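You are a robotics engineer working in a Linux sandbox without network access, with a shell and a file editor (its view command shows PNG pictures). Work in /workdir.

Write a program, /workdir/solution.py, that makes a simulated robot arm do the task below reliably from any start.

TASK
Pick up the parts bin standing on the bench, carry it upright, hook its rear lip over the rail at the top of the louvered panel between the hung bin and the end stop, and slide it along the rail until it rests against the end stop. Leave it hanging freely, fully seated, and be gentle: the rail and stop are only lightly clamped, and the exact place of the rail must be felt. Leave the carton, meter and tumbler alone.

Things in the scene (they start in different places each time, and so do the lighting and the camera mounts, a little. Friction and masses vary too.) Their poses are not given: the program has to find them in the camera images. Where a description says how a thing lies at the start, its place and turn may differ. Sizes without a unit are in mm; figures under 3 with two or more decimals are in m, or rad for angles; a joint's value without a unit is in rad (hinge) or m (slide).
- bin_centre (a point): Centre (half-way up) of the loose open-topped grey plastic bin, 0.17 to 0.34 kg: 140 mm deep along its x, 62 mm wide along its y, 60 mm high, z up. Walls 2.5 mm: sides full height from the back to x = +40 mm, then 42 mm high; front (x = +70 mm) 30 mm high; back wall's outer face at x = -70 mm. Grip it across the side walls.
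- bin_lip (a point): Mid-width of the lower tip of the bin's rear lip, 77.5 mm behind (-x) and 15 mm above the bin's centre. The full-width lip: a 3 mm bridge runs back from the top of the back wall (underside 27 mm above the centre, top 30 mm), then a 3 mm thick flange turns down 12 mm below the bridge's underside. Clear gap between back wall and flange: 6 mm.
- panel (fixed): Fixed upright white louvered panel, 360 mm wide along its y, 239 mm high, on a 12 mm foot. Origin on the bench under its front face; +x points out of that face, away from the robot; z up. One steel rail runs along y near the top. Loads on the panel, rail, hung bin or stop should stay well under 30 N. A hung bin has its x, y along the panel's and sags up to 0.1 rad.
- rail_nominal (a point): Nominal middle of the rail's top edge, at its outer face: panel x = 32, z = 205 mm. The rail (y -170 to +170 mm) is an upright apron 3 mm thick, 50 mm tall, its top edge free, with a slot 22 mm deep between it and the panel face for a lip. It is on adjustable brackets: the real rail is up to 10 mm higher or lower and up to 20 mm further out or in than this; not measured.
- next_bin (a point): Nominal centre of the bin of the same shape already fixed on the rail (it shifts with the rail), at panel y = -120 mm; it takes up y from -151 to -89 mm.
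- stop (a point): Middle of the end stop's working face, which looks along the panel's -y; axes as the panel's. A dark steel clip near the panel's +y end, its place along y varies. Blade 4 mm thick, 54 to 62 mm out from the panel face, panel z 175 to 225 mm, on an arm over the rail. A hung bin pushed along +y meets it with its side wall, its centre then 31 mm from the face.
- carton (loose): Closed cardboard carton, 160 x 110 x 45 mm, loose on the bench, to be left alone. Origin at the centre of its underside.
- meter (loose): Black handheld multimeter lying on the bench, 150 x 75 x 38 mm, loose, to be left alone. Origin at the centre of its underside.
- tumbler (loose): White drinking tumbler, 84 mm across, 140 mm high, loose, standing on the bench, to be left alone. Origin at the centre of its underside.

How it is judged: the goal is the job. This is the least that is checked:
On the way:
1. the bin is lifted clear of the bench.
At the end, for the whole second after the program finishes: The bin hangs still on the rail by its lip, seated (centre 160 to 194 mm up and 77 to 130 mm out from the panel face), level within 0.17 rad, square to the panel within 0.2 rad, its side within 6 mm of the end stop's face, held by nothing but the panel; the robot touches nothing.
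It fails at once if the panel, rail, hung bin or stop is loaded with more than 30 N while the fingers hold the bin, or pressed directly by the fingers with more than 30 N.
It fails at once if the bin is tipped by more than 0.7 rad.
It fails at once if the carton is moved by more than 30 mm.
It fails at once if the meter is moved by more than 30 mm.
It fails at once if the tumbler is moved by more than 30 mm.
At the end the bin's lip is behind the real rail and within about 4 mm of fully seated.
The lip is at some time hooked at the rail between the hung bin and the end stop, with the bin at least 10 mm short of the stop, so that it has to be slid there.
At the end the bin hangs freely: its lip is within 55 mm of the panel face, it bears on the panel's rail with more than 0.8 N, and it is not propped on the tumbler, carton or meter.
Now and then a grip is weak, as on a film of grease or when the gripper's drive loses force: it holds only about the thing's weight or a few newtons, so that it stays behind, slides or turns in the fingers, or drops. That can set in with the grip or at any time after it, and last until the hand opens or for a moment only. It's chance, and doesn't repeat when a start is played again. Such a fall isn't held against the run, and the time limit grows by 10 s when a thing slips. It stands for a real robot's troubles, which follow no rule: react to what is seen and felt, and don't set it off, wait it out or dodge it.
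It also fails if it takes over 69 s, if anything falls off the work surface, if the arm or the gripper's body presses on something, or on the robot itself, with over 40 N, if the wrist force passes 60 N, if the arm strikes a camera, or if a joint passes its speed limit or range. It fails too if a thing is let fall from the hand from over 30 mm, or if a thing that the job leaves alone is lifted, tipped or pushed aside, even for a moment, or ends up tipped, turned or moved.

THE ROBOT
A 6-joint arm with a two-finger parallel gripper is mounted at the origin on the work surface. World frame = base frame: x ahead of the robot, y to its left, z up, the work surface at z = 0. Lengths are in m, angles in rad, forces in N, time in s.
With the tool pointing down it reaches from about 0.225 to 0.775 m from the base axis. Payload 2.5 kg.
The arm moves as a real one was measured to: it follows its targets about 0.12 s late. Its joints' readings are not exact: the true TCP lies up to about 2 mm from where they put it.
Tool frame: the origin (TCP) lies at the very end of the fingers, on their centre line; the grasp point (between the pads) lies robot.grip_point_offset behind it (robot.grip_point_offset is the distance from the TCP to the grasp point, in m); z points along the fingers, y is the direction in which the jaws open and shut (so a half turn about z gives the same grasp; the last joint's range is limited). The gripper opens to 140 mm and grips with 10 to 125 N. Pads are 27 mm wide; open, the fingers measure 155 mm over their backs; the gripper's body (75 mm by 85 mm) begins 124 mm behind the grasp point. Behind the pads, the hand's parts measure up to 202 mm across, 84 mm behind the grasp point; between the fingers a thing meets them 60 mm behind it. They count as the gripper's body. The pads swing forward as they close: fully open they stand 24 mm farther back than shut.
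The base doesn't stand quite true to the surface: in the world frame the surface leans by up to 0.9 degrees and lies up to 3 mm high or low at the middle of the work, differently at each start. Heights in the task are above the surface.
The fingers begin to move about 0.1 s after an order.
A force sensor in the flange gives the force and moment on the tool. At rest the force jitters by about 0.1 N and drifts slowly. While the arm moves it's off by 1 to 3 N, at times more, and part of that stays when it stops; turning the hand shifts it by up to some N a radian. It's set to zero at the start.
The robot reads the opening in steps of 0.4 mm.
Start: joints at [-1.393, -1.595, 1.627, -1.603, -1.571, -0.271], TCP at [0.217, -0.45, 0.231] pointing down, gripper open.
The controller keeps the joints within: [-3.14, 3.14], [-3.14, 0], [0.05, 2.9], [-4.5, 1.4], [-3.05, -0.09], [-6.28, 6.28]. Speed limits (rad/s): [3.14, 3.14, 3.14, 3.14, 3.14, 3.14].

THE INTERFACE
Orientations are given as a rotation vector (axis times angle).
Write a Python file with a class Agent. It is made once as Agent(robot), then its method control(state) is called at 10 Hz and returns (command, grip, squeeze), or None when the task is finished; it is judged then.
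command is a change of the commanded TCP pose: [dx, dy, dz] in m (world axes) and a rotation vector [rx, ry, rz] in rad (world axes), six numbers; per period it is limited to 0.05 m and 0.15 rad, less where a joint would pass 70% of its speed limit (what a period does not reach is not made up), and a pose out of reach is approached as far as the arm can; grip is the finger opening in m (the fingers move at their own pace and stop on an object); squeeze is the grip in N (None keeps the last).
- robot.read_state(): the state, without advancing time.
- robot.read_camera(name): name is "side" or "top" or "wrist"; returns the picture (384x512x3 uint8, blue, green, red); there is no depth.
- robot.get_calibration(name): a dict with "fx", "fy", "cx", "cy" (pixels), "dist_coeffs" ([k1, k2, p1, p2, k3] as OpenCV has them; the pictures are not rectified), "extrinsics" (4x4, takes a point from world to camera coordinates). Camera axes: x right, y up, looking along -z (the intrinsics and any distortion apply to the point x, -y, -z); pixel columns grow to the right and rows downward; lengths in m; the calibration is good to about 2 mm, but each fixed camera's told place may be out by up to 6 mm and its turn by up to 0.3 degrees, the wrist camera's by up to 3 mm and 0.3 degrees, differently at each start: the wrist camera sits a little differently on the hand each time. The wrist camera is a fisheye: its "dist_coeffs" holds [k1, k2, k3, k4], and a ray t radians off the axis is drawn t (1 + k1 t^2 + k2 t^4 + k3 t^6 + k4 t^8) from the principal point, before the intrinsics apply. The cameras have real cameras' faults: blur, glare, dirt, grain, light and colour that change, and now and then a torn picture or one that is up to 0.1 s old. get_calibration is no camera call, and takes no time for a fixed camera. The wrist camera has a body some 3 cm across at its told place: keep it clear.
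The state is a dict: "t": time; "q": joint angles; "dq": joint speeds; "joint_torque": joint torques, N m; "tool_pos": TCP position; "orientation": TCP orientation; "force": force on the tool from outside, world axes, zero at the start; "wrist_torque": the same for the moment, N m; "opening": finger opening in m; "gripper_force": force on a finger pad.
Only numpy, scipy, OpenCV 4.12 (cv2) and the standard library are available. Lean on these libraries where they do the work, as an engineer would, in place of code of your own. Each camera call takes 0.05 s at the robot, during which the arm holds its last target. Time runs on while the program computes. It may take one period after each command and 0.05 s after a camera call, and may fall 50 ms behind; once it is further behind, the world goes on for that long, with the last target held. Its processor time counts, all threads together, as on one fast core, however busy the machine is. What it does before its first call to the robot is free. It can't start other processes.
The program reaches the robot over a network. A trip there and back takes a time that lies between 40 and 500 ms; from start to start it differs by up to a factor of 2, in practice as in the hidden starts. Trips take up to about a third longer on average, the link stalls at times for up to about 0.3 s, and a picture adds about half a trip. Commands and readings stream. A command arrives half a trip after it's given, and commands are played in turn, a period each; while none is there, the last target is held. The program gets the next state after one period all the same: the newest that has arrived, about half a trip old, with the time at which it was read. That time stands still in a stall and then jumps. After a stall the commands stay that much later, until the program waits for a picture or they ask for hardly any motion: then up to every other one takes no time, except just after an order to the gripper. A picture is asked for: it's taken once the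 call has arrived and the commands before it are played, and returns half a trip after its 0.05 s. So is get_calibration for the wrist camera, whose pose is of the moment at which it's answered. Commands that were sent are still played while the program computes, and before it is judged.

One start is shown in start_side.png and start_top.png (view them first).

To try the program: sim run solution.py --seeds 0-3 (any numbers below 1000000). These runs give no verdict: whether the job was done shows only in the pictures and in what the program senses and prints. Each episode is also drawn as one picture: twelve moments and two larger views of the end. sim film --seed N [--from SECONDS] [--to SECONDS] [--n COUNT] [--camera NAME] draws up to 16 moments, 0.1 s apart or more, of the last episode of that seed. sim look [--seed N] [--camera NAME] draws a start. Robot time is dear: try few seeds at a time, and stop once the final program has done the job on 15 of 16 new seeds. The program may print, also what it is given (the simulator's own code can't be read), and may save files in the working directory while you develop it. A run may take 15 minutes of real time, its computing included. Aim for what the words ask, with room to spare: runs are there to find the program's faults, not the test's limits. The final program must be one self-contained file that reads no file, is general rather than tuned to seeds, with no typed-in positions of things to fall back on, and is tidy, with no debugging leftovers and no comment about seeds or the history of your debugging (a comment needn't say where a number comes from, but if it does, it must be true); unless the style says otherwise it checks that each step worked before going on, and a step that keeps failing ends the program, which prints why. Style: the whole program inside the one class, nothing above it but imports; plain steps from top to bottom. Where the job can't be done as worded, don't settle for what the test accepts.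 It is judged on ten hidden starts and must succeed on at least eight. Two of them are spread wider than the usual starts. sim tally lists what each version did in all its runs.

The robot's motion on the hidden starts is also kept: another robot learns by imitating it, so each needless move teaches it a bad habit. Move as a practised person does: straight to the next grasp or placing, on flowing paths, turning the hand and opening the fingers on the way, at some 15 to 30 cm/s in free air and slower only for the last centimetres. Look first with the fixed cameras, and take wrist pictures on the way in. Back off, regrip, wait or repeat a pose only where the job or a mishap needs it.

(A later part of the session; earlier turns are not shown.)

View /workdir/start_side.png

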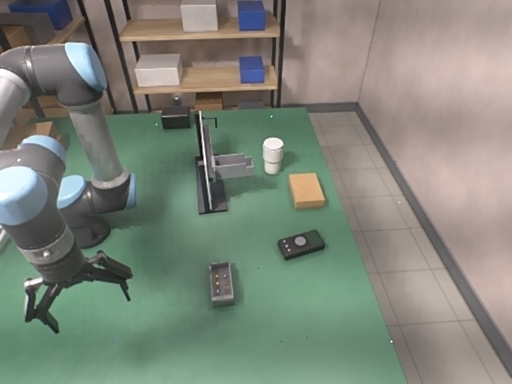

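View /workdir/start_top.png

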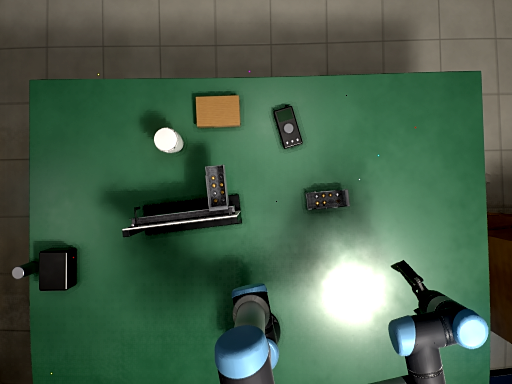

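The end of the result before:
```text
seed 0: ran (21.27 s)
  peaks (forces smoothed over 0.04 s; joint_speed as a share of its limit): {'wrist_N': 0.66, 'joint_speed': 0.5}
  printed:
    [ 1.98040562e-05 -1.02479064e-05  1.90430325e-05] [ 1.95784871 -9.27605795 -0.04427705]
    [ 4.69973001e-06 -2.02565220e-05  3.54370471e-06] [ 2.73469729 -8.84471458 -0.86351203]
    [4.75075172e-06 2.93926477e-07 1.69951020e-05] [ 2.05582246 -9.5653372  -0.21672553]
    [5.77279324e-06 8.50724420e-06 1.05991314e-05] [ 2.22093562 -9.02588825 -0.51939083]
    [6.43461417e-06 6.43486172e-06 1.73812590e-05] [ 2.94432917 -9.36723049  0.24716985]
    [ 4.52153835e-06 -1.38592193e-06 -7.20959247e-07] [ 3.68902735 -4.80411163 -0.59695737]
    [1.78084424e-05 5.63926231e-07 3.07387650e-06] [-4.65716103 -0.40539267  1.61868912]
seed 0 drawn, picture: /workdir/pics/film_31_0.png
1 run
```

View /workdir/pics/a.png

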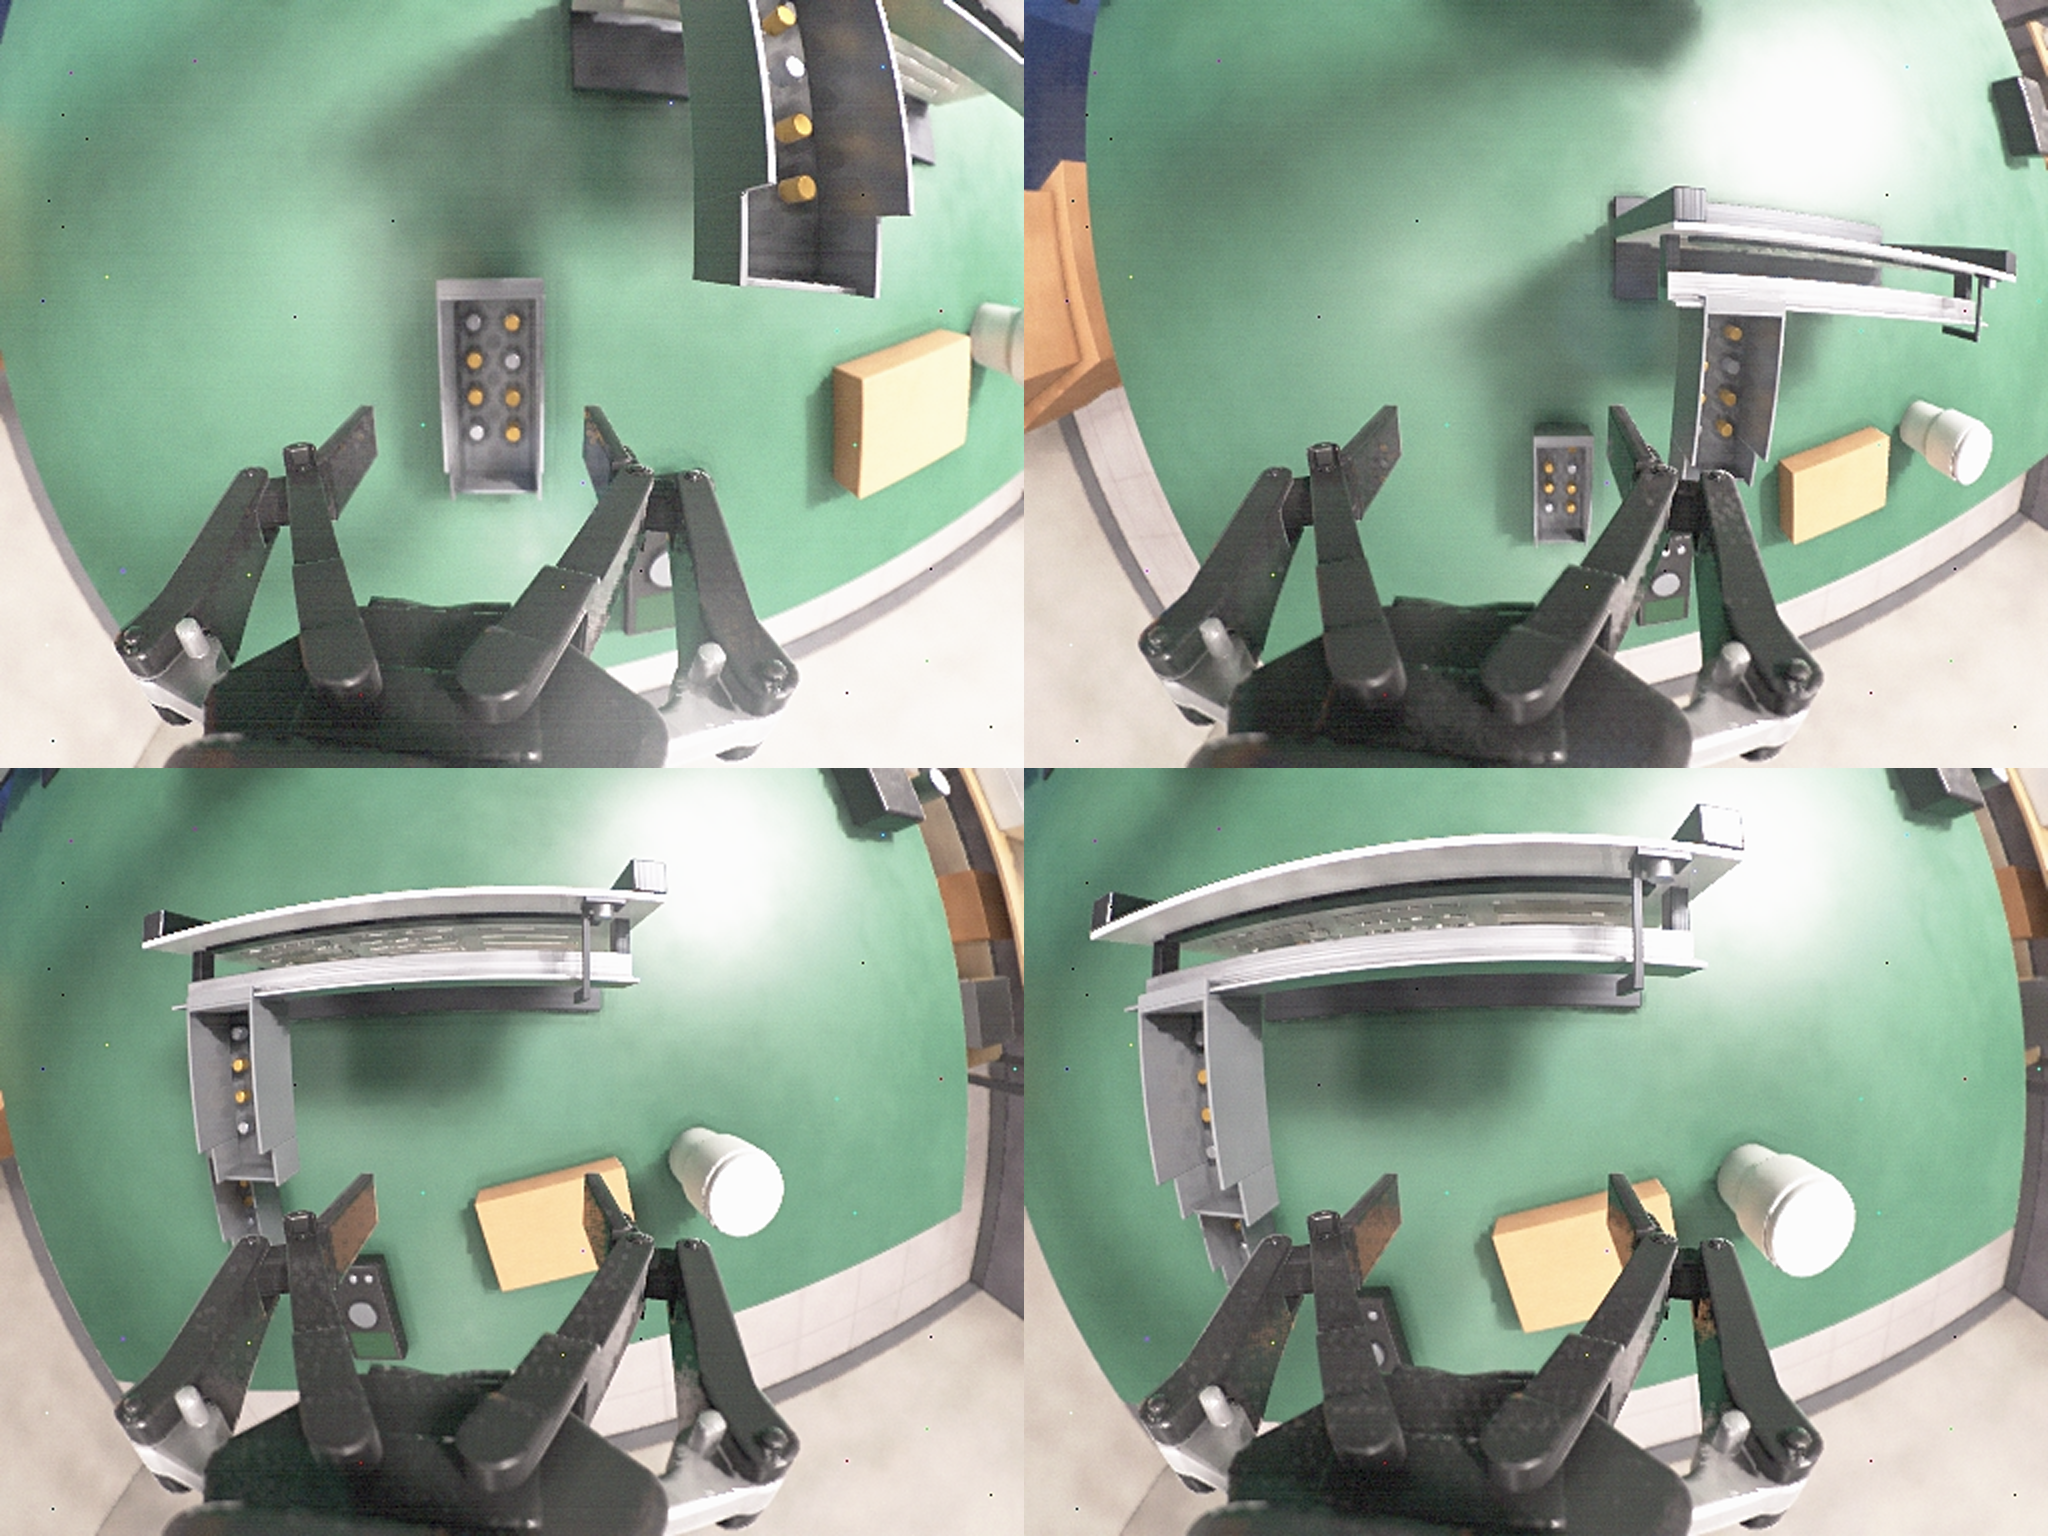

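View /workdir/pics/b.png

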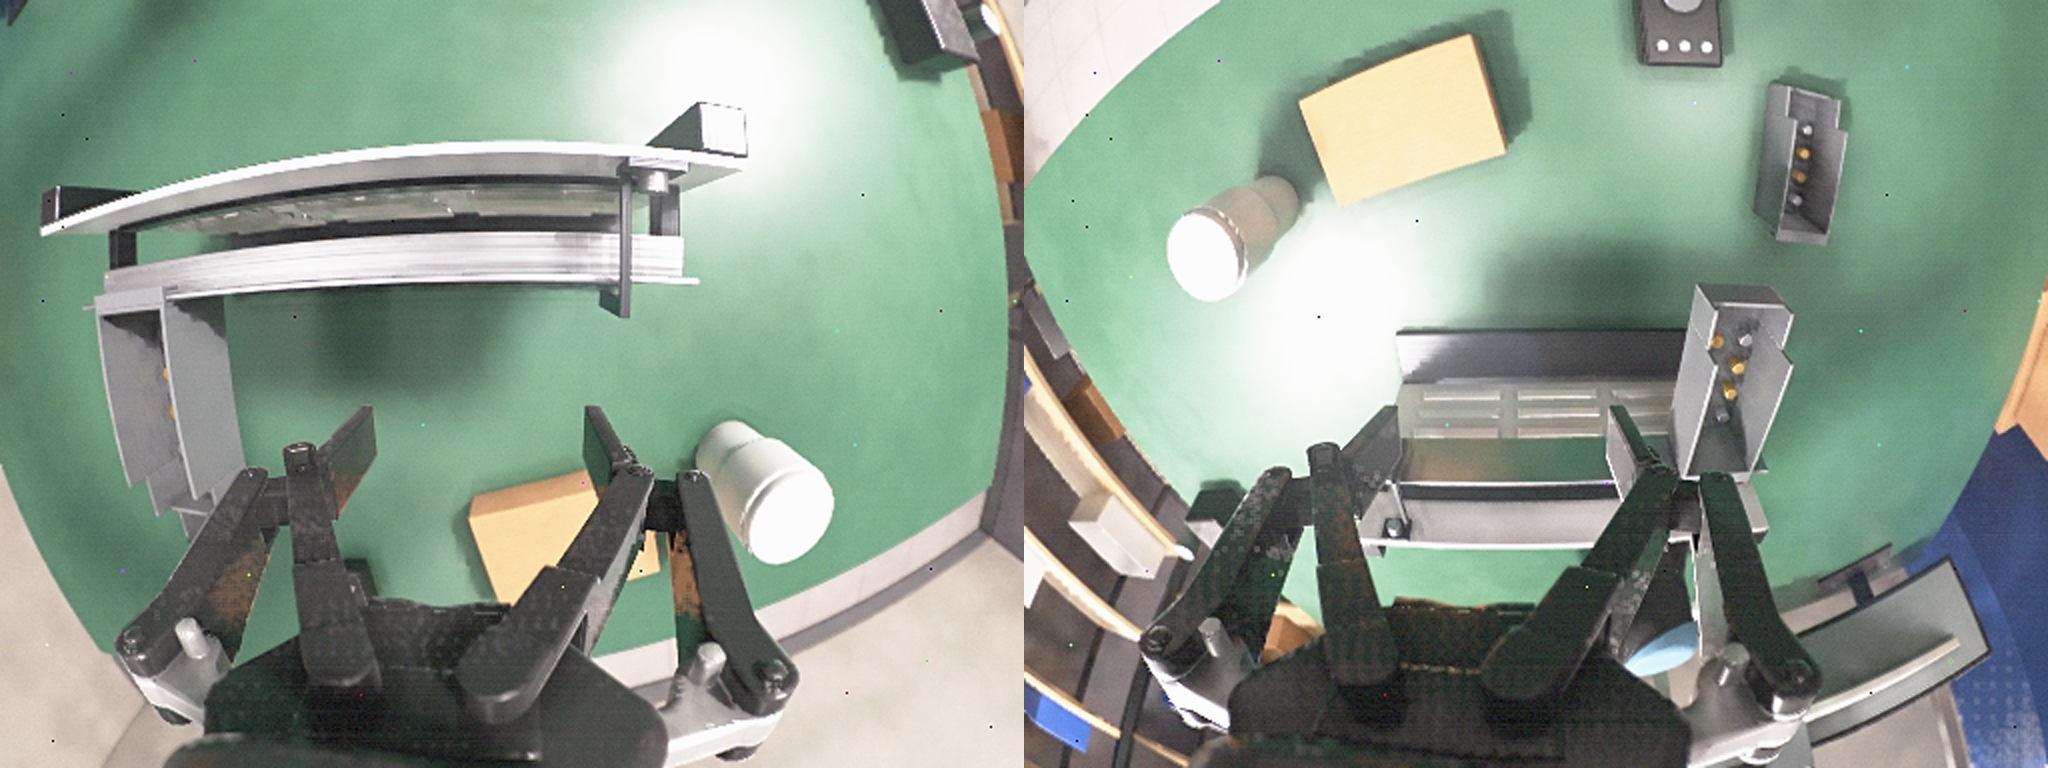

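```bash
cd /workdir; cat > dev/tri.py <<'E'
import pickle,cv2,numpy as np
np.set_printoptions(precision=1,suppress=True)
o=pickle.load(open('data/survey.pkl','rb')); d=pickle.load(open('data/s0.pkl','rb'))
def ray(i,u,v):
    s=2 if isinstance(i,int) else 3
    c=o[i][1] if s==2 else d[i+'_c']
    K=np.array([[c['fx'],0,c['cx']],[0,c['fy'],c['cy']],[0,0,1]])
    if s==2: u%=1024; v%=768
    p=np.array([[[(u+.5)/s-.5,(v+.5)/s-.5]]])
    x,y=(cv2.fisheye if s==2 else cv2).undistortPoints(p,K,c['dist_coeffs'])[0,0]
    T=np.linalg.inv(c['extrinsics']); r=T[:3,:3]@[x,-y,-1]; return T[:3,3],r/np.linalg.norm(r)
def tri(*obs):
    A=0;b=0
    for ob in obs:
        c,r=ray(*ob); M=np.eye(3)-np.outer(r,r); A=A+M;b=b+M@c
    return np.linalg.solve(A,b)
P=dict(tl=tri((1,1675,229),(2,143,948),(3,1091,939),(4,41,235)),tr=tri((1,2015,279),(2,666,898),(3,1744,854),(4,746,168)),
 postR_back_r=tri((1,2015,254),(2,665,862),(3,1741,809),(4,745,107)),postR_back_l=tri((2,635,860),(3,1699,804),(4,699,102)),
 postL_back_l=tri((1,1675,187),(2,145,914),(3,1093,900),(4,42,190)),postL_back_r=tri((1,1705,189),(2,163,910),(3,1112,892),(4,57,186)),
 footR=tri((2,603,1009),(3,1642,1007),(6,1396,331),(0,935,163)),footL=tri((0,573,88),(1,1614,298),('side',621,727)),
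 footLb=tri((1,1614,197),('side',530,714)),
 railR=tri((1,1987,325),(2,639,982),(3,1706,968),(4,698,284)),railL=tri((2,173,1009),(3,1126,1010),(4,83,308)),
 floorRb=tri((2,631,954),(3,1692,931),(4,682,237)),floorLb=tri((1,1668,271),(3,1147,977),(4,106,269)),
 stop=tri((1,1977,340),(2,587,1001),(3,1640,991),(4,625,317)),stopb=tri((1,1943,333),(3,1619,993),(4,600,309)),
 hungfr=tri((0,912,214),(2,259,1151),(3,1224,1188),(1,1780,458)),hungbot=tri((0,694,279),(6,1771,287),('side',736,634)))
O=(P['tl']+P['tr'])/2; y=P['tr']-P['tl']; y[2]=0;y/=np.linalg.norm(y); x=np.cross(y,[0,0,1]);O[2]=0
print(O*1000,np.arctan2(x[1],x[0]))
for k,p in P.items(): print(k,np.array([x,y,[0,0,1]])@(p-O)*1000)
E
python3 dev/tri.py
```

```text
[420.3  72.5   0. ] -0.22535310237998565
tl [  -0.  -180.2  239.6]
tr [  0.  180.2 241.2]
postR_back_r [-24.9 181.7 240.1]
postR_back_l [-23.5 161.3 240.9]
postL_back_l [ -26.  -180.1  240.7]
postL_back_r [ -25.1 -161.   239.7]
footR [ 60.  182.4  12. ]
footL [  57.  -179.8   10.7]
footLb [ -50.9 -179.6   12.1]
railR [ 49.8 169.9 212.9]
railL [  48.  -170.2  212.1]
floorRb [ 29.2 168.8 195.3]
floorLb [  25.3 -170.2  189.5]
stop [ 63.6 133.5 227. ]
stopb [ 63.6 131.9 180.6]
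hungfr [157.1 -88.1 219.8]
hungbot [ 186.  -152.8  157. ]
```

```bash
cd /workdir; cat > dev/vis.py <<'E'
import itertools

import cv2
import numpy as np
from scipy.optimize import minimize
from scipy.spatial.transform import Rotation


class Agent:
    # Shapes are boxes in mm: x0, x1, y0, y1, z0, z1, part (0 body, 1 with the rail, 2 with the stop).
    BIN = np.array([[-70, 70, -31, 31, -30, -27.5, 0], [-70, -67.5, -31, 31, -30, 30, 0],
                    [67.5, 70, -31, 31, -30, 0, 0],
                    [-70, 40, -31, -28.5, -30, 30, 0], [-70, 40, 28.5, 31, -30, 30, 0],
                    [40, 70, -31, -28.5, -30, 12, 0], [40, 70, 28.5, 31, -30, 12, 0],
                    [-79, -70, -31, 31, 27, 30, 0], [-79, -76, -31, 31, 15, 27, 0]])
    PANEL = np.vstack([[[-50, 60, -180, 180, 0, 12, 0], [-4.5, 0, -180, 180, 12, 239, 0],
                        [-24.5, -4.5, -180, -160, 12, 239, 0], [-24.5, -4.5, 160, 180, 12, 239, 0],
                        [29, 32, -170, 170, 155, 205, 1], [9, 29, -170, 170, 178, 183, 1],
                        [54, 62, 0, 4, 175, 225, 2], [0, 54, 0, 4, 219, 225, 2]],
                       BIN + [102, 102, -120, -120, 178, 178, 1]])
    METER = np.array([[-75, 75, -37.5, 37.5, -30, 8, 0]])

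    def __init__(self, robot=None):
        self.bin_shape = self.make_shape(self.BIN, 0.008)
        self.panel_shape = self.make_shape(self.PANEL, 0.012)
        self.meter_shape = self.make_shape(self.METER, 0.008)

    #VISION
    @staticmethod
    def make_shape(boxes, step):
        """Sample points along the outer edges of a union of boxes."""
        low, high = boxes[:, 0:6:2] / 1000, boxes[:, 1:6:2] / 1000
        rows = []
        for lo, hi, part in zip(low, high, boxes[:, 6]):
            same = boxes[:, 6] == part
            for axis in range(3):
                a, b = (axis + 1) % 3, (axis + 2) % 3
                count = round((hi[axis] - lo[axis]) / (step / 3 if part == 2 else step))
                around = 2e-4 * np.array([[1, 1], [1, -1], [-1, 1], [-1, -1]]) @ np.eye(3)[[a, b]]
                for u, v, k in itertools.product((lo[a], hi[a]), (lo[b], hi[b]), range(count)):
                    point = np.roll([lo[axis] + (k + 0.5) / count * (hi[axis] - lo[axis]), u, v], axis)
                    probes = (point + around)[:, None]
                    if ((probes > low[same]) & (probes < high[same])).all(2).any(1).sum() == 1:
                        rows.append([*point, axis, part])
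        rows = np.unique(np.round(rows, 5), axis=0)
        return dict(points=rows[:, :3], along=np.eye(3)[rows[:, 3].astype(int)], part=rows[:, 4].astype(int),
                    low=low, high=high, box_part=boxes[:, 6].astype(int))

    @staticmethod
    def make_view(picture, calibration):
        """Turn a picture into fields of edge direction (doubled angle), evened out for contrast."""
        image = picture.astype(np.float32)
        median = cv2.medianBlur(picture, 3).astype(np.float32)
        lit = (median > 5) & (median < 245)
        grain = float(np.minimum(np.abs(image - median)[lit][::7], 20).mean()) if lit.any() else 0.0
        image = cv2.GaussianBlur(image, (0, 0), 0.5 + min(0.05 * grain, 0.5))
        image = cv2.transform(image, np.array([[0.25, 0.45, 0.3], [-0.4, 1.4, -1.0]]))
        gx, gy = (cv2.Sobel(image, -1, *order, scale=1 / 8) for order in ((1, 0), (0, 1)))
        xx, yy, xy = (m[..., 0] + m[..., 1] for m in (gx * gx, gy * gy, gx * gy))
        strength = np.sqrt(xx + yy) + 1e-3
        scale = strength * (cv2.GaussianBlur(strength, (0, 0), 2.5) + 2.0 + 0.3 * grain)
        sharp = cv2.merge([(xx - yy) / scale, 2 * xy / scale])
        to_camera = np.diag([1.0, -1, -1, 1]) @ calibration["extrinsics"]
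        return dict(calibration, to_camera=to_camera, eye=np.linalg.inv(to_camera)[:3, 3],
                    sharp=sharp, soft=cv2.GaussianBlur(sharp, (0, 0), 1.5))

    @staticmethod
    def project(view, x, y, z):
        """Pixel columns and rows of points in camera axes."""
        k = [float(c) for c in view["dist_coeffs"]]
        if len(k) == 4:
            radius = np.sqrt(x * x + y * y) + 1e-9
            angle = np.arctan2(radius, z)
            s = angle * angle
            gain = angle * (1 + s * (k[0] + s * (k[1] + s * (k[2] + s * k[3])))) / radius
        else:
            s = np.minimum((x * x + y * y) / (z * z), 1.0)
            gain = (1 + s * (k[0] + s * (k[1] + s * k[4]))) / z
        return x * gain * float(view["fx"]) + float(view["cx"]), y * gain * float(view["fy"]) + float(view["cy"])

    @staticmethod
    def turn(pose):
        return Rotation.from_euler("ZYX", np.asarray(pose)[..., 3:6])

    @staticmethod
    def part_shifts(poses):
        shifts = np.zeros(poses.shape[:-1] + (3, 3))
        shifts[..., 1, 0], shifts[..., 1, 2], shifts[..., 2, 1] = poses[..., 6], poses[..., 7], poses[..., 8]
        return shifts

    def hidden(self, view, points, shape, pose):
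        """Which world points lie behind the shape as the camera sees it."""
        back, shift = self.turn(pose).inv(), self.part_shifts(pose)[shape["box_part"]]
        start = back.apply(points - pose[:3])[:, None]
        ray = back.apply(view["eye"] - points)[:, None] + 1e-9
        t0, t1 = (shape["low"] + shift + 1e-4 - start) / ray, (shape["high"] + shift - 1e-4 - start) / ray
        return (np.maximum(t0, t1).min(2) > np.maximum(np.minimum(t0, t1).max(2), 0)).any(1)

    def visible_edges(self, view, shape, pose, others=(), every=1):
        points = self.turn(pose).apply(shape["points"] + self.part_shifts(pose)[shape["part"]]) + pose[:3]
        hidden = np.any([self.hidden(view, points, *thing) for thing in [(shape, pose), *others]], axis=0)
        return {key: shape[key][~hidden][::every] for key in ("points", "along", "part")}

    def support(self, view, edges, poses, level):
        """How well the picture shows each edge point (columns) in each pose (rows)."""
        poses = np.atleast_2d(poses)
        camera = view["to_camera"]
        turns = (camera[:3, :3] @ self.turn(poses).as_matrix()).astype(np.float32)
        origins = (poses[:, :3] @ camera[:3, :3].T + camera[:3, 3])[..., None]
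        origins = (origins + turns @ self.part_shifts(poses).transpose(0, 2, 1)).astype(np.float32)
        maps = np.concatenate([turns, origins], axis=2).transpose(1, 0, 2)
        (u, v), (u2, v2) = (
            self.project(view, *maps @ np.c_[points, np.eye(3)[edges["part"]]].T.astype(np.float32))
            for points in (edges["points"], edges["points"] + 0.003 * edges["along"]))
        du, dv = u2 - u, v2 - v
        field = cv2.remap(view[level], u, v, cv2.INTER_LINEAR)
        # An edge seen nearly end-on covers few pixels and counts for less.
        length = du * du + dv * dv
        norm = np.sqrt(length * length.max(1, keepdims=True)) + 1e-9
        return (field[..., 0] * (dv * dv - du * du) - field[..., 1] * 2 * du * dv) / norm

    def refine(self, view, shape, pose, spread, others=(), levels=("soft", "sharp")):
        """Climb to the best pose nearby; spread is how far each figure may well be out (0: held)."""
        unit = np.array([0.002] * 3 + [0.002 / np.abs(shape["points"]).max()] * 3 + [0.002] * 3)
        spread = np.asarray(spread, float)
        free = spread > 0
        basis, pull = np.diag(unit)[free], 0.01 * (unit[free] / spread[free]) ** 2
        probes = 0.1 * np.vstack([np.zeros(9), basis, -basis])
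        edges = self.visible_edges(view, shape, pose, others)
        if len(edges["part"]) < 10:
            return pose, 0.0

        def cost(x, level):
            score = self.support(view, edges, pose + x @ basis + probes, level).mean(1, dtype=float)
            return 50 * (pull @ x ** 2 - score[0]), 50 * (2 * pull * x - np.subtract(*np.split(score[1:], 2)) / 0.2)

        x = np.zeros(len(basis))
        for level in levels:
            result = minimize(cost, x, args=(level,), jac=True, method="L-BFGS-B",
                              options=dict(maxfun=25, ftol=1e-4, maxls=5))
            x = result.x
        return pose + x @ basis, -result.fun / 50

    @staticmethod
    def grid(pose, offsets):
        """All poses reached by adding one offset to each figure named by its index."""
        steps = np.stack(np.meshgrid(*offsets.values(), indexing="ij"), -1).reshape(-1, len(offsets))
        return pose + steps @ np.eye(9)[list(offsets)]

    def scan(self, views, shape, pose, offsets, every=1, others=(), level="soft"):
        poses, scores = self.grid(pose, offsets), 0
        for view in views:
            edges = self.visible_edges(view, shape, pose, others, every)
            scores += np.concatenate([self.support(view, edges, poses[k:k + 400], level).mean(1)
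                                      for k in range(0, len(poses), 400)])
        return poses, scores

    @staticmethod
    def peaks(scans, count, apart):
        poses, scores = (np.concatenate(column) for column in zip(*scans))
        for _ in range(count):
            best = poses[scores.argmax()]
            scores[np.linalg.norm(poses[:, :2] - best[:2], axis=1) < apart] = -np.inf
            yield best

    def fit_in_views(self, views, shape, pose, spread, others=()):
        """Fit each fixed camera by itself, as their calibrations disagree, and blend the results."""
        poses, scores = zip(*(self.refine(view, shape, pose, spread, others) for view in views))
        self.dbg=(poses,scores)
        return np.average(poses, axis=0, weights=np.maximum(scores, 0.01) ** 3), float(np.mean(scores))

    def find_panel(self, views):
        places = {0: np.arange(-0.2, 0.2, 0.012), 1: np.arange(-0.28, 0.28, 0.02)}
        scans = [self.scan(views, self.panel_shape, np.array([0.47, 0.08, 0, yaw, 0, 0, 0, 0, 0.13]), places, 4)
                 for yaw in np.arange(-0.6, 0.61, 0.06)]
        fits = []
        for pose in self.peaks(scans, 3, 0.02):
            near = {0: np.arange(-2, 3) * 0.006, 1: np.arange(-1, 2) * 0.008, 3: np.arange(-1, 2) * 0.025,
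                    6: np.arange(-2, 3) * 0.009}
            poses, scores = self.scan(views, self.panel_shape, pose, near)
            fits.append(self.fit_in_views(views, self.panel_shape, poses[scores.argmax()],
                                          [0.01, 0.01, 0, 0.03, 0, 0, 0.01, 0.006, 0]))
        self.all=fits
        return max(fits, key=lambda fit: fit[1])

    def find_bin(self, views, panel):
        others, spread = [(self.panel_shape, panel)], [0.01, 0.01, 0, 0.15, 0, 0, 0, 0, 0]
        views = [self.without(view, self.panel_shape, panel) for view in views]
        places = {0: np.arange(-0.3, 0.3, 0.012), 1: np.arange(-0.36, 0.6, 0.012)}
        scans = [self.scan(views, self.bin_shape, np.array([0.5, -0.2, 0.03, yaw, 0, 0, 0, 0, 0]), places, 3)
                 for yaw in np.arange(18) * np.pi / 18]
        fits = []
        for pose in self.peaks(scans, 4, 0.04):
            _, as_meter = self.fit_in_views(views, self.meter_shape, pose, spread, others)
            for flip in (0, np.pi):
                near = {0: np.arange(-3, 4) * 0.005, 1: np.arange(-3, 4) * 0.005, 3: np.arange(-1, 2) * 0.08}
                poses, scores = self.scan(views, self.bin_shape, pose + flip * np.eye(9)[3], near)
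                fit, score = self.fit_in_views(views, self.bin_shape, poses[scores.argmax()], spread, others)
                fits.append((fit, score, as_meter))
        self.all=fits
        return max(fits, key=lambda fit: fit[1])[:2]

    def without(self, view, shape, pose):
        """The view with a known thing's edges blanked out."""
        keep = np.ones(view["sharp"].shape[:2], np.uint8)
        for lo, hi, shift in zip(shape["low"], shape["high"], self.part_shifts(pose)[shape["box_part"]]):
            corners = self.turn(pose).apply(list(itertools.product(*zip(lo, hi))) + shift) + pose[:3]
            pixels = np.transpose(self.project(view, *view["to_camera"][:3] @ np.c_[corners, np.ones(8)].T))
            cv2.fillConvexPoly(keep, cv2.convexHull(np.round(pixels).astype(np.int32)), 0)
        keep = cv2.erode(keep, np.ones((5, 5), np.uint8))
        return dict(view, **{level: cv2.copyTo(view[level], keep) for level in ("sharp", "soft")})
E
cat > dev/t1.py <<'E'
import os; os.environ['OPENBLAS_NUM_THREADS']='1'
import sys,pickle,cv2,numpy as np,time
cv2.setNumThreads(1)
from vis import Agent
np.set_printoptions(precision=3,suppress=True,linewidth=200)
A=Agent()
def draw(A,img,view,shape,pose,s,col,others=()):
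    e=A.visible_edges(view,shape,pose,others); p=A.turn(pose).apply(e['points']+A.part_shifts(pose)[e['part']])+pose[:3]
    u,v=A.project(view,*view['to_camera'][:3]@np.c_[p,np.ones(len(p))].T)
    for a,b in zip(u,v): cv2.circle(img,(int((a+.5)*s),int((b+.5)*s)),int(s>1),col,-1)
if __name__=='__main__':
  T=[]
  for i in range(30):
    d=pickle.load(open('data/s%d.pkl'%i,'rb'))
    t0=time.process_time(); V=[A.make_view(d[n][0],d[n+'_c']) for n in ('side','top')]
    t1=time.process_time(); P,ps=A.find_panel(V); t2=time.process_time(); B,bs=A.find_bin(V,P); t3=time.process_time()
    rel=A.turn(P).inv().apply(B[:3]-P[:3])
    print(i,'%.2f %.2f %.2f'%(t1-t0,t2-t1,t3-t2),P[[0,1,3,6,7]],'%.2f'%ps,B[[0,1,3]],rel[:2],' | '.join('%.2f %.2f m%.2f'%(a[1],b[1],a[2]) for a,b in zip(A.all[::2],A.all[1::2])))
    im=d['side'][0].copy(); draw(A,im,V[0],A.panel_shape,P,1,(0,0,255)); draw(A,im,V[0],A.bin_shape,B,1,(0,255,255)); T.append(im[80:340,80:430])
  cv2.imwrite('pics/a.png',np.vstack([np.hstack(T[r*5:r*5+5]) for r in range(6)]))
E
python3 dev/t1.py
```

View /workdir/pics/a.png

```text
0 0.04 0.39 0.98 [ 0.421  0.077 -0.245  0.017  0.   ] 0.70 [ 0.63  -0.22   6.035] [ 0.274 -0.238] 0.67 0.83 m0.71 | 0.68 0.64 m0.88 | 0.38 0.39 m0.46 | 0.41 0.30 m0.44
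1 0.03 0.46 0.94 [ 0.569  0.152  0.274 -0.002 -0.003] 0.63 [ 0.564 -0.314  4.387] [-0.13  -0.448] 0.58 0.71 m0.58 | 0.54 0.48 m0.81 | 0.34 0.40 m0.43 | 0.34 0.34 m0.37
2 0.03 0.45 1.00 [ 0.485  0.164 -0.195  0.012 -0.001] 0.63 [ 0.519 -0.244  3.965] [ 0.112 -0.393] 0.63 0.79 m0.55 | 0.40 0.43 m0.51 | 0.62 0.65 m0.74 | 0.32 0.33 m0.37
3 0.02 0.45 0.96 [ 0.483  0.118  0.068 -0.001 -0.002] 0.68 [ 0.429 -0.209  2.563] [-0.076 -0.322] 0.81 0.70 m0.60 | 0.51 0.49 m0.46 | 0.53 0.55 m0.75 | 0.76 0.66 m0.47
4 0.02 0.42 0.94 [ 0.417  0.11  -0.205 -0.003  0.001] 0.54 [ 0.534 -0.125  6.012] [ 0.163 -0.207] 0.51 0.64 m0.48 | 0.54 0.61 m0.79 | 0.26 0.24 m0.28 | 0.45 0.48 m0.66
5 0.02 0.40 0.91 [ 0.525  0.008 -0.095 -0.003 -0.002] 0.73 [ 0.609 -0.222  3.638] [ 0.106 -0.22 ] 0.65 0.60 m0.93 | 0.52 0.67 m0.63 | 0.48 0.51 m0.55 | 0.27 0.28 m0.34
6 0.02 0.43 0.90 [ 0.439  0.185 -0.05   0.008 -0.001] 0.56 [ 0.537 -0.231  4.631] [ 0.118 -0.41 ] 0.55 0.66 m0.47 | 0.54 0.58 m0.39 | 0.37 0.40 m0.37 | 0.32 0.32 m0.31
7 0.02 0.42 0.92 [ 0.461  0.134 -0.125  0.019 -0.   ] 0.68 [ 0.591 -0.136  0.727] [ 0.163 -0.252] 0.85 0.68 m0.70 | 0.73 0.72 m0.90 | 0.67 0.65 m0.70 | 0.50 0.56 m0.73
8 0.02 0.39 0.94 [ 0.47   0.08   0.183 -0.003  0.003] 0.72 [ 0.531 -0.278  5.697] [-0.005 -0.363] 0.64 0.81 m0.57 | 0.55 0.54 m0.74 | 0.38 0.37 m0.39 | 0.35 0.41 m0.49
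9 0.02 0.40 0.95 [ 0.472  0.152  0.178  0.022 -0.   ] 0.60 [ 0.513 -0.335  0.521] [-0.045 -0.487] 0.75 0.61 m0.50 | 0.49 0.47 m0.70 | 0.42 0.38 m0.38 | 0.28 0.33 m0.38
10 0.02 0.47 1.00 [ 0.575  0.1   -0.179 -0.009 -0.001] 0.57 [ 0.551 -0.247  5.631] [ 0.038 -0.346] 0.61 0.78 m0.62 | 0.61 0.63 m0.80 | 0.36 0.43 m0.33 | 0.29 0.29 m0.37
11 0.02 0.41 0.92 [ 0.517  0.149 -0.234  0.024 -0.001] 0.62 [ 0.774 -0.13   0.003] [ 0.315 -0.212] 0.66 0.60 m0.74 | 0.51 0.48 m0.39 | 0.45 0.47 m0.49 | 0.29 0.31 m0.34
12 0.02 0.47 0.98 [ 0.504  0.19  -0.154 -0.008  0.   ] 0.69 [ 0.612 -0.247  3.942] [ 0.173 -0.415] 0.55 0.62 m0.81 | 0.58 0.74 m0.62 | 0.52 0.54 m0.41 | 0.45 0.52 m0.57
13 0.02 0.42 0.91 [ 0.415  0.147 -0.107  0.02  -0.004] 0.64 [ 0.533 -0.116  3.838] [ 0.146 -0.25 ] 0.57 0.75 m0.61 | 0.54 0.61 m0.80 | 0.30 0.33 m0.33 | 0.25 0.27 m0.23
14 0.02 0.37 0.88 [0.395 0.166 0.23  0.002 0.   ] 0.57 [ 0.651 -0.17   5.782] [ 0.173 -0.386] 0.76 0.99 m0.77 | 0.67 0.59 m0.52 | 0.38 0.43 m0.54 | 0.29 0.24 m0.29
15 0.02 0.35 0.91 [ 0.429  0.126 -0.232 -0.013 -0.001] 0.65 [ 0.488 -0.23   3.977] [ 0.139 -0.333] 0.65 0.84 m0.68 | 0.65 0.61 m0.83 | 0.31 0.30 m0.27 | 0.32 0.29 m0.29
16 0.02 0.52 1.09 [ 0.431 -0.011 -0.061 -0.009  0.001] 0.59 [ 0.503 -0.258  0.432] [ 0.087 -0.243] 0.66 0.60 m0.53 | 0.55 0.54 m0.71 | 0.52 0.56 m0.68 | 0.46 0.41 m0.29
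17 0.02 0.47 1.04 [ 0.559  0.031 -0.05  -0.003 -0.001] 0.67 [ 0.549 -0.313  4.983] [ 0.007 -0.344] 0.71 0.83 m0.66 | 0.57 0.66 m0.42 | 0.41 0.48 m0.71 | 0.63 0.78 m0.51
18 0.02 0.46 1.02 [ 0.46   0.101 -0.209  0.003  0.001] 0.57 [ 0.548 -0.248  0.448] [ 0.159 -0.323] 0.66 0.59 m0.91 | 0.73 0.62 m0.61 | 0.56 0.49 m0.46 | 0.50 0.53 m0.68
19 0.02 0.44 1.00 [ 0.487  0.156 -0.211  0.01  -0.   ] 0.69 [ 0.569 -0.173 -0.142] [ 0.149 -0.305] 0.89 0.70 m0.77 | 0.59 0.54 m0.85 | 0.41 0.44 m0.56 | 0.37 0.37 m0.37
20 0.02 0.52 1.02 [ 0.467  0.14   0.039 -0.017  0.001] 0.59 [ 0.564 -0.157  3.959] [ 0.085 -0.301] 0.51 0.62 m0.56 | 0.49 0.57 m0.75 | 0.50 0.54 m0.72 | 0.39 0.35 m0.44
21 0.03 0.42 0.91 [ 0.478  0.128 -0.207  0.023 -0.   ] 0.67 [ 0.552 -0.24   3.973] [ 0.149 -0.345] 0.62 0.79 m0.70 | 0.50 0.53 m0.69 | 0.54 0.50 m0.82 | 0.41 0.35 m0.40
22 0.02 0.47 1.11 [ 0.499  0.05   0.104  0.022 -0.   ] 0.71 [ 0.616 -0.288  5.892] [ 0.082 -0.348] 0.77 1.01 m0.75 | 0.73 0.65 m0.85 | 0.49 0.50 m0.66 | 0.38 0.37 m0.45
23 0.02 0.48 0.99 [ 0.571  0.145 -0.191  0.017  0.   ] 0.68 [ 0.56  -0.183  2.198] [ 0.052 -0.323] 0.89 0.77 m0.67 | 0.68 0.59 m0.87 | 0.58 0.59 m0.52 | 0.85 0.78 m0.44
24 0.02 0.43 0.89 [ 0.427  0.191  0.03   0.003 -0.001] 0.70 [ 0.58  -0.336 -0.065] [ 0.137 -0.532] 0.77 0.72 m0.78 | 0.50 0.48 m0.86 | 0.36 0.41 m0.49 | 0.30 0.27 m0.30
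25 0.02 0.47 0.99 [ 0.46   0.116 -0.049 -0.007 -0.001] 0.60 [ 0.501 -0.358  0.413] [ 0.064 -0.471] 0.73 0.62 m0.61 | 0.47 0.61 m0.76 | 0.32 0.28 m0.40 | 0.44 0.49 m0.60
26 0.02 0.42 1.03 [ 0.482  0.118  0.144  0.002 -0.   ] 0.79 [ 0.465 -0.236  4.738] [-0.067 -0.348] 0.83 1.01 m0.79 | 0.63 0.65 m0.92 | 0.44 0.44 m0.51 | 0.31 0.36 m0.28
27 0.02 0.49 1.07 [ 0.453  0.041 -0.074  0.015  0.001] 0.64 [ 0.624 -0.175  3.329] [ 0.186 -0.203] 0.60 0.81 m0.62 | 0.60 0.57 m0.71 | 0.39 0.35 m0.39 | 0.41 0.42 m0.45
28 0.02 0.51 1.06 [ 0.512  0.157 -0.232 -0.005 -0.002] 0.65 [ 0.554 -0.146  2.993] [ 0.11  -0.285] 0.85 0.72 m0.71 | 0.53 0.54 m0.65 | 0.55 0.50 m0.71 | 0.37 0.42 m0.42
29 0.02 0.49 1.07 [ 0.478 -0.007 -0.101 -0.008 -0.001] 0.67 [ 0.579 -0.287  4.99 ] [ 0.13  -0.268] 0.66 0.77 m0.47 | 0.58 0.64 m0.75 | 0.43 0.38 m0.41 | 0.27 0.27 m0.31
```

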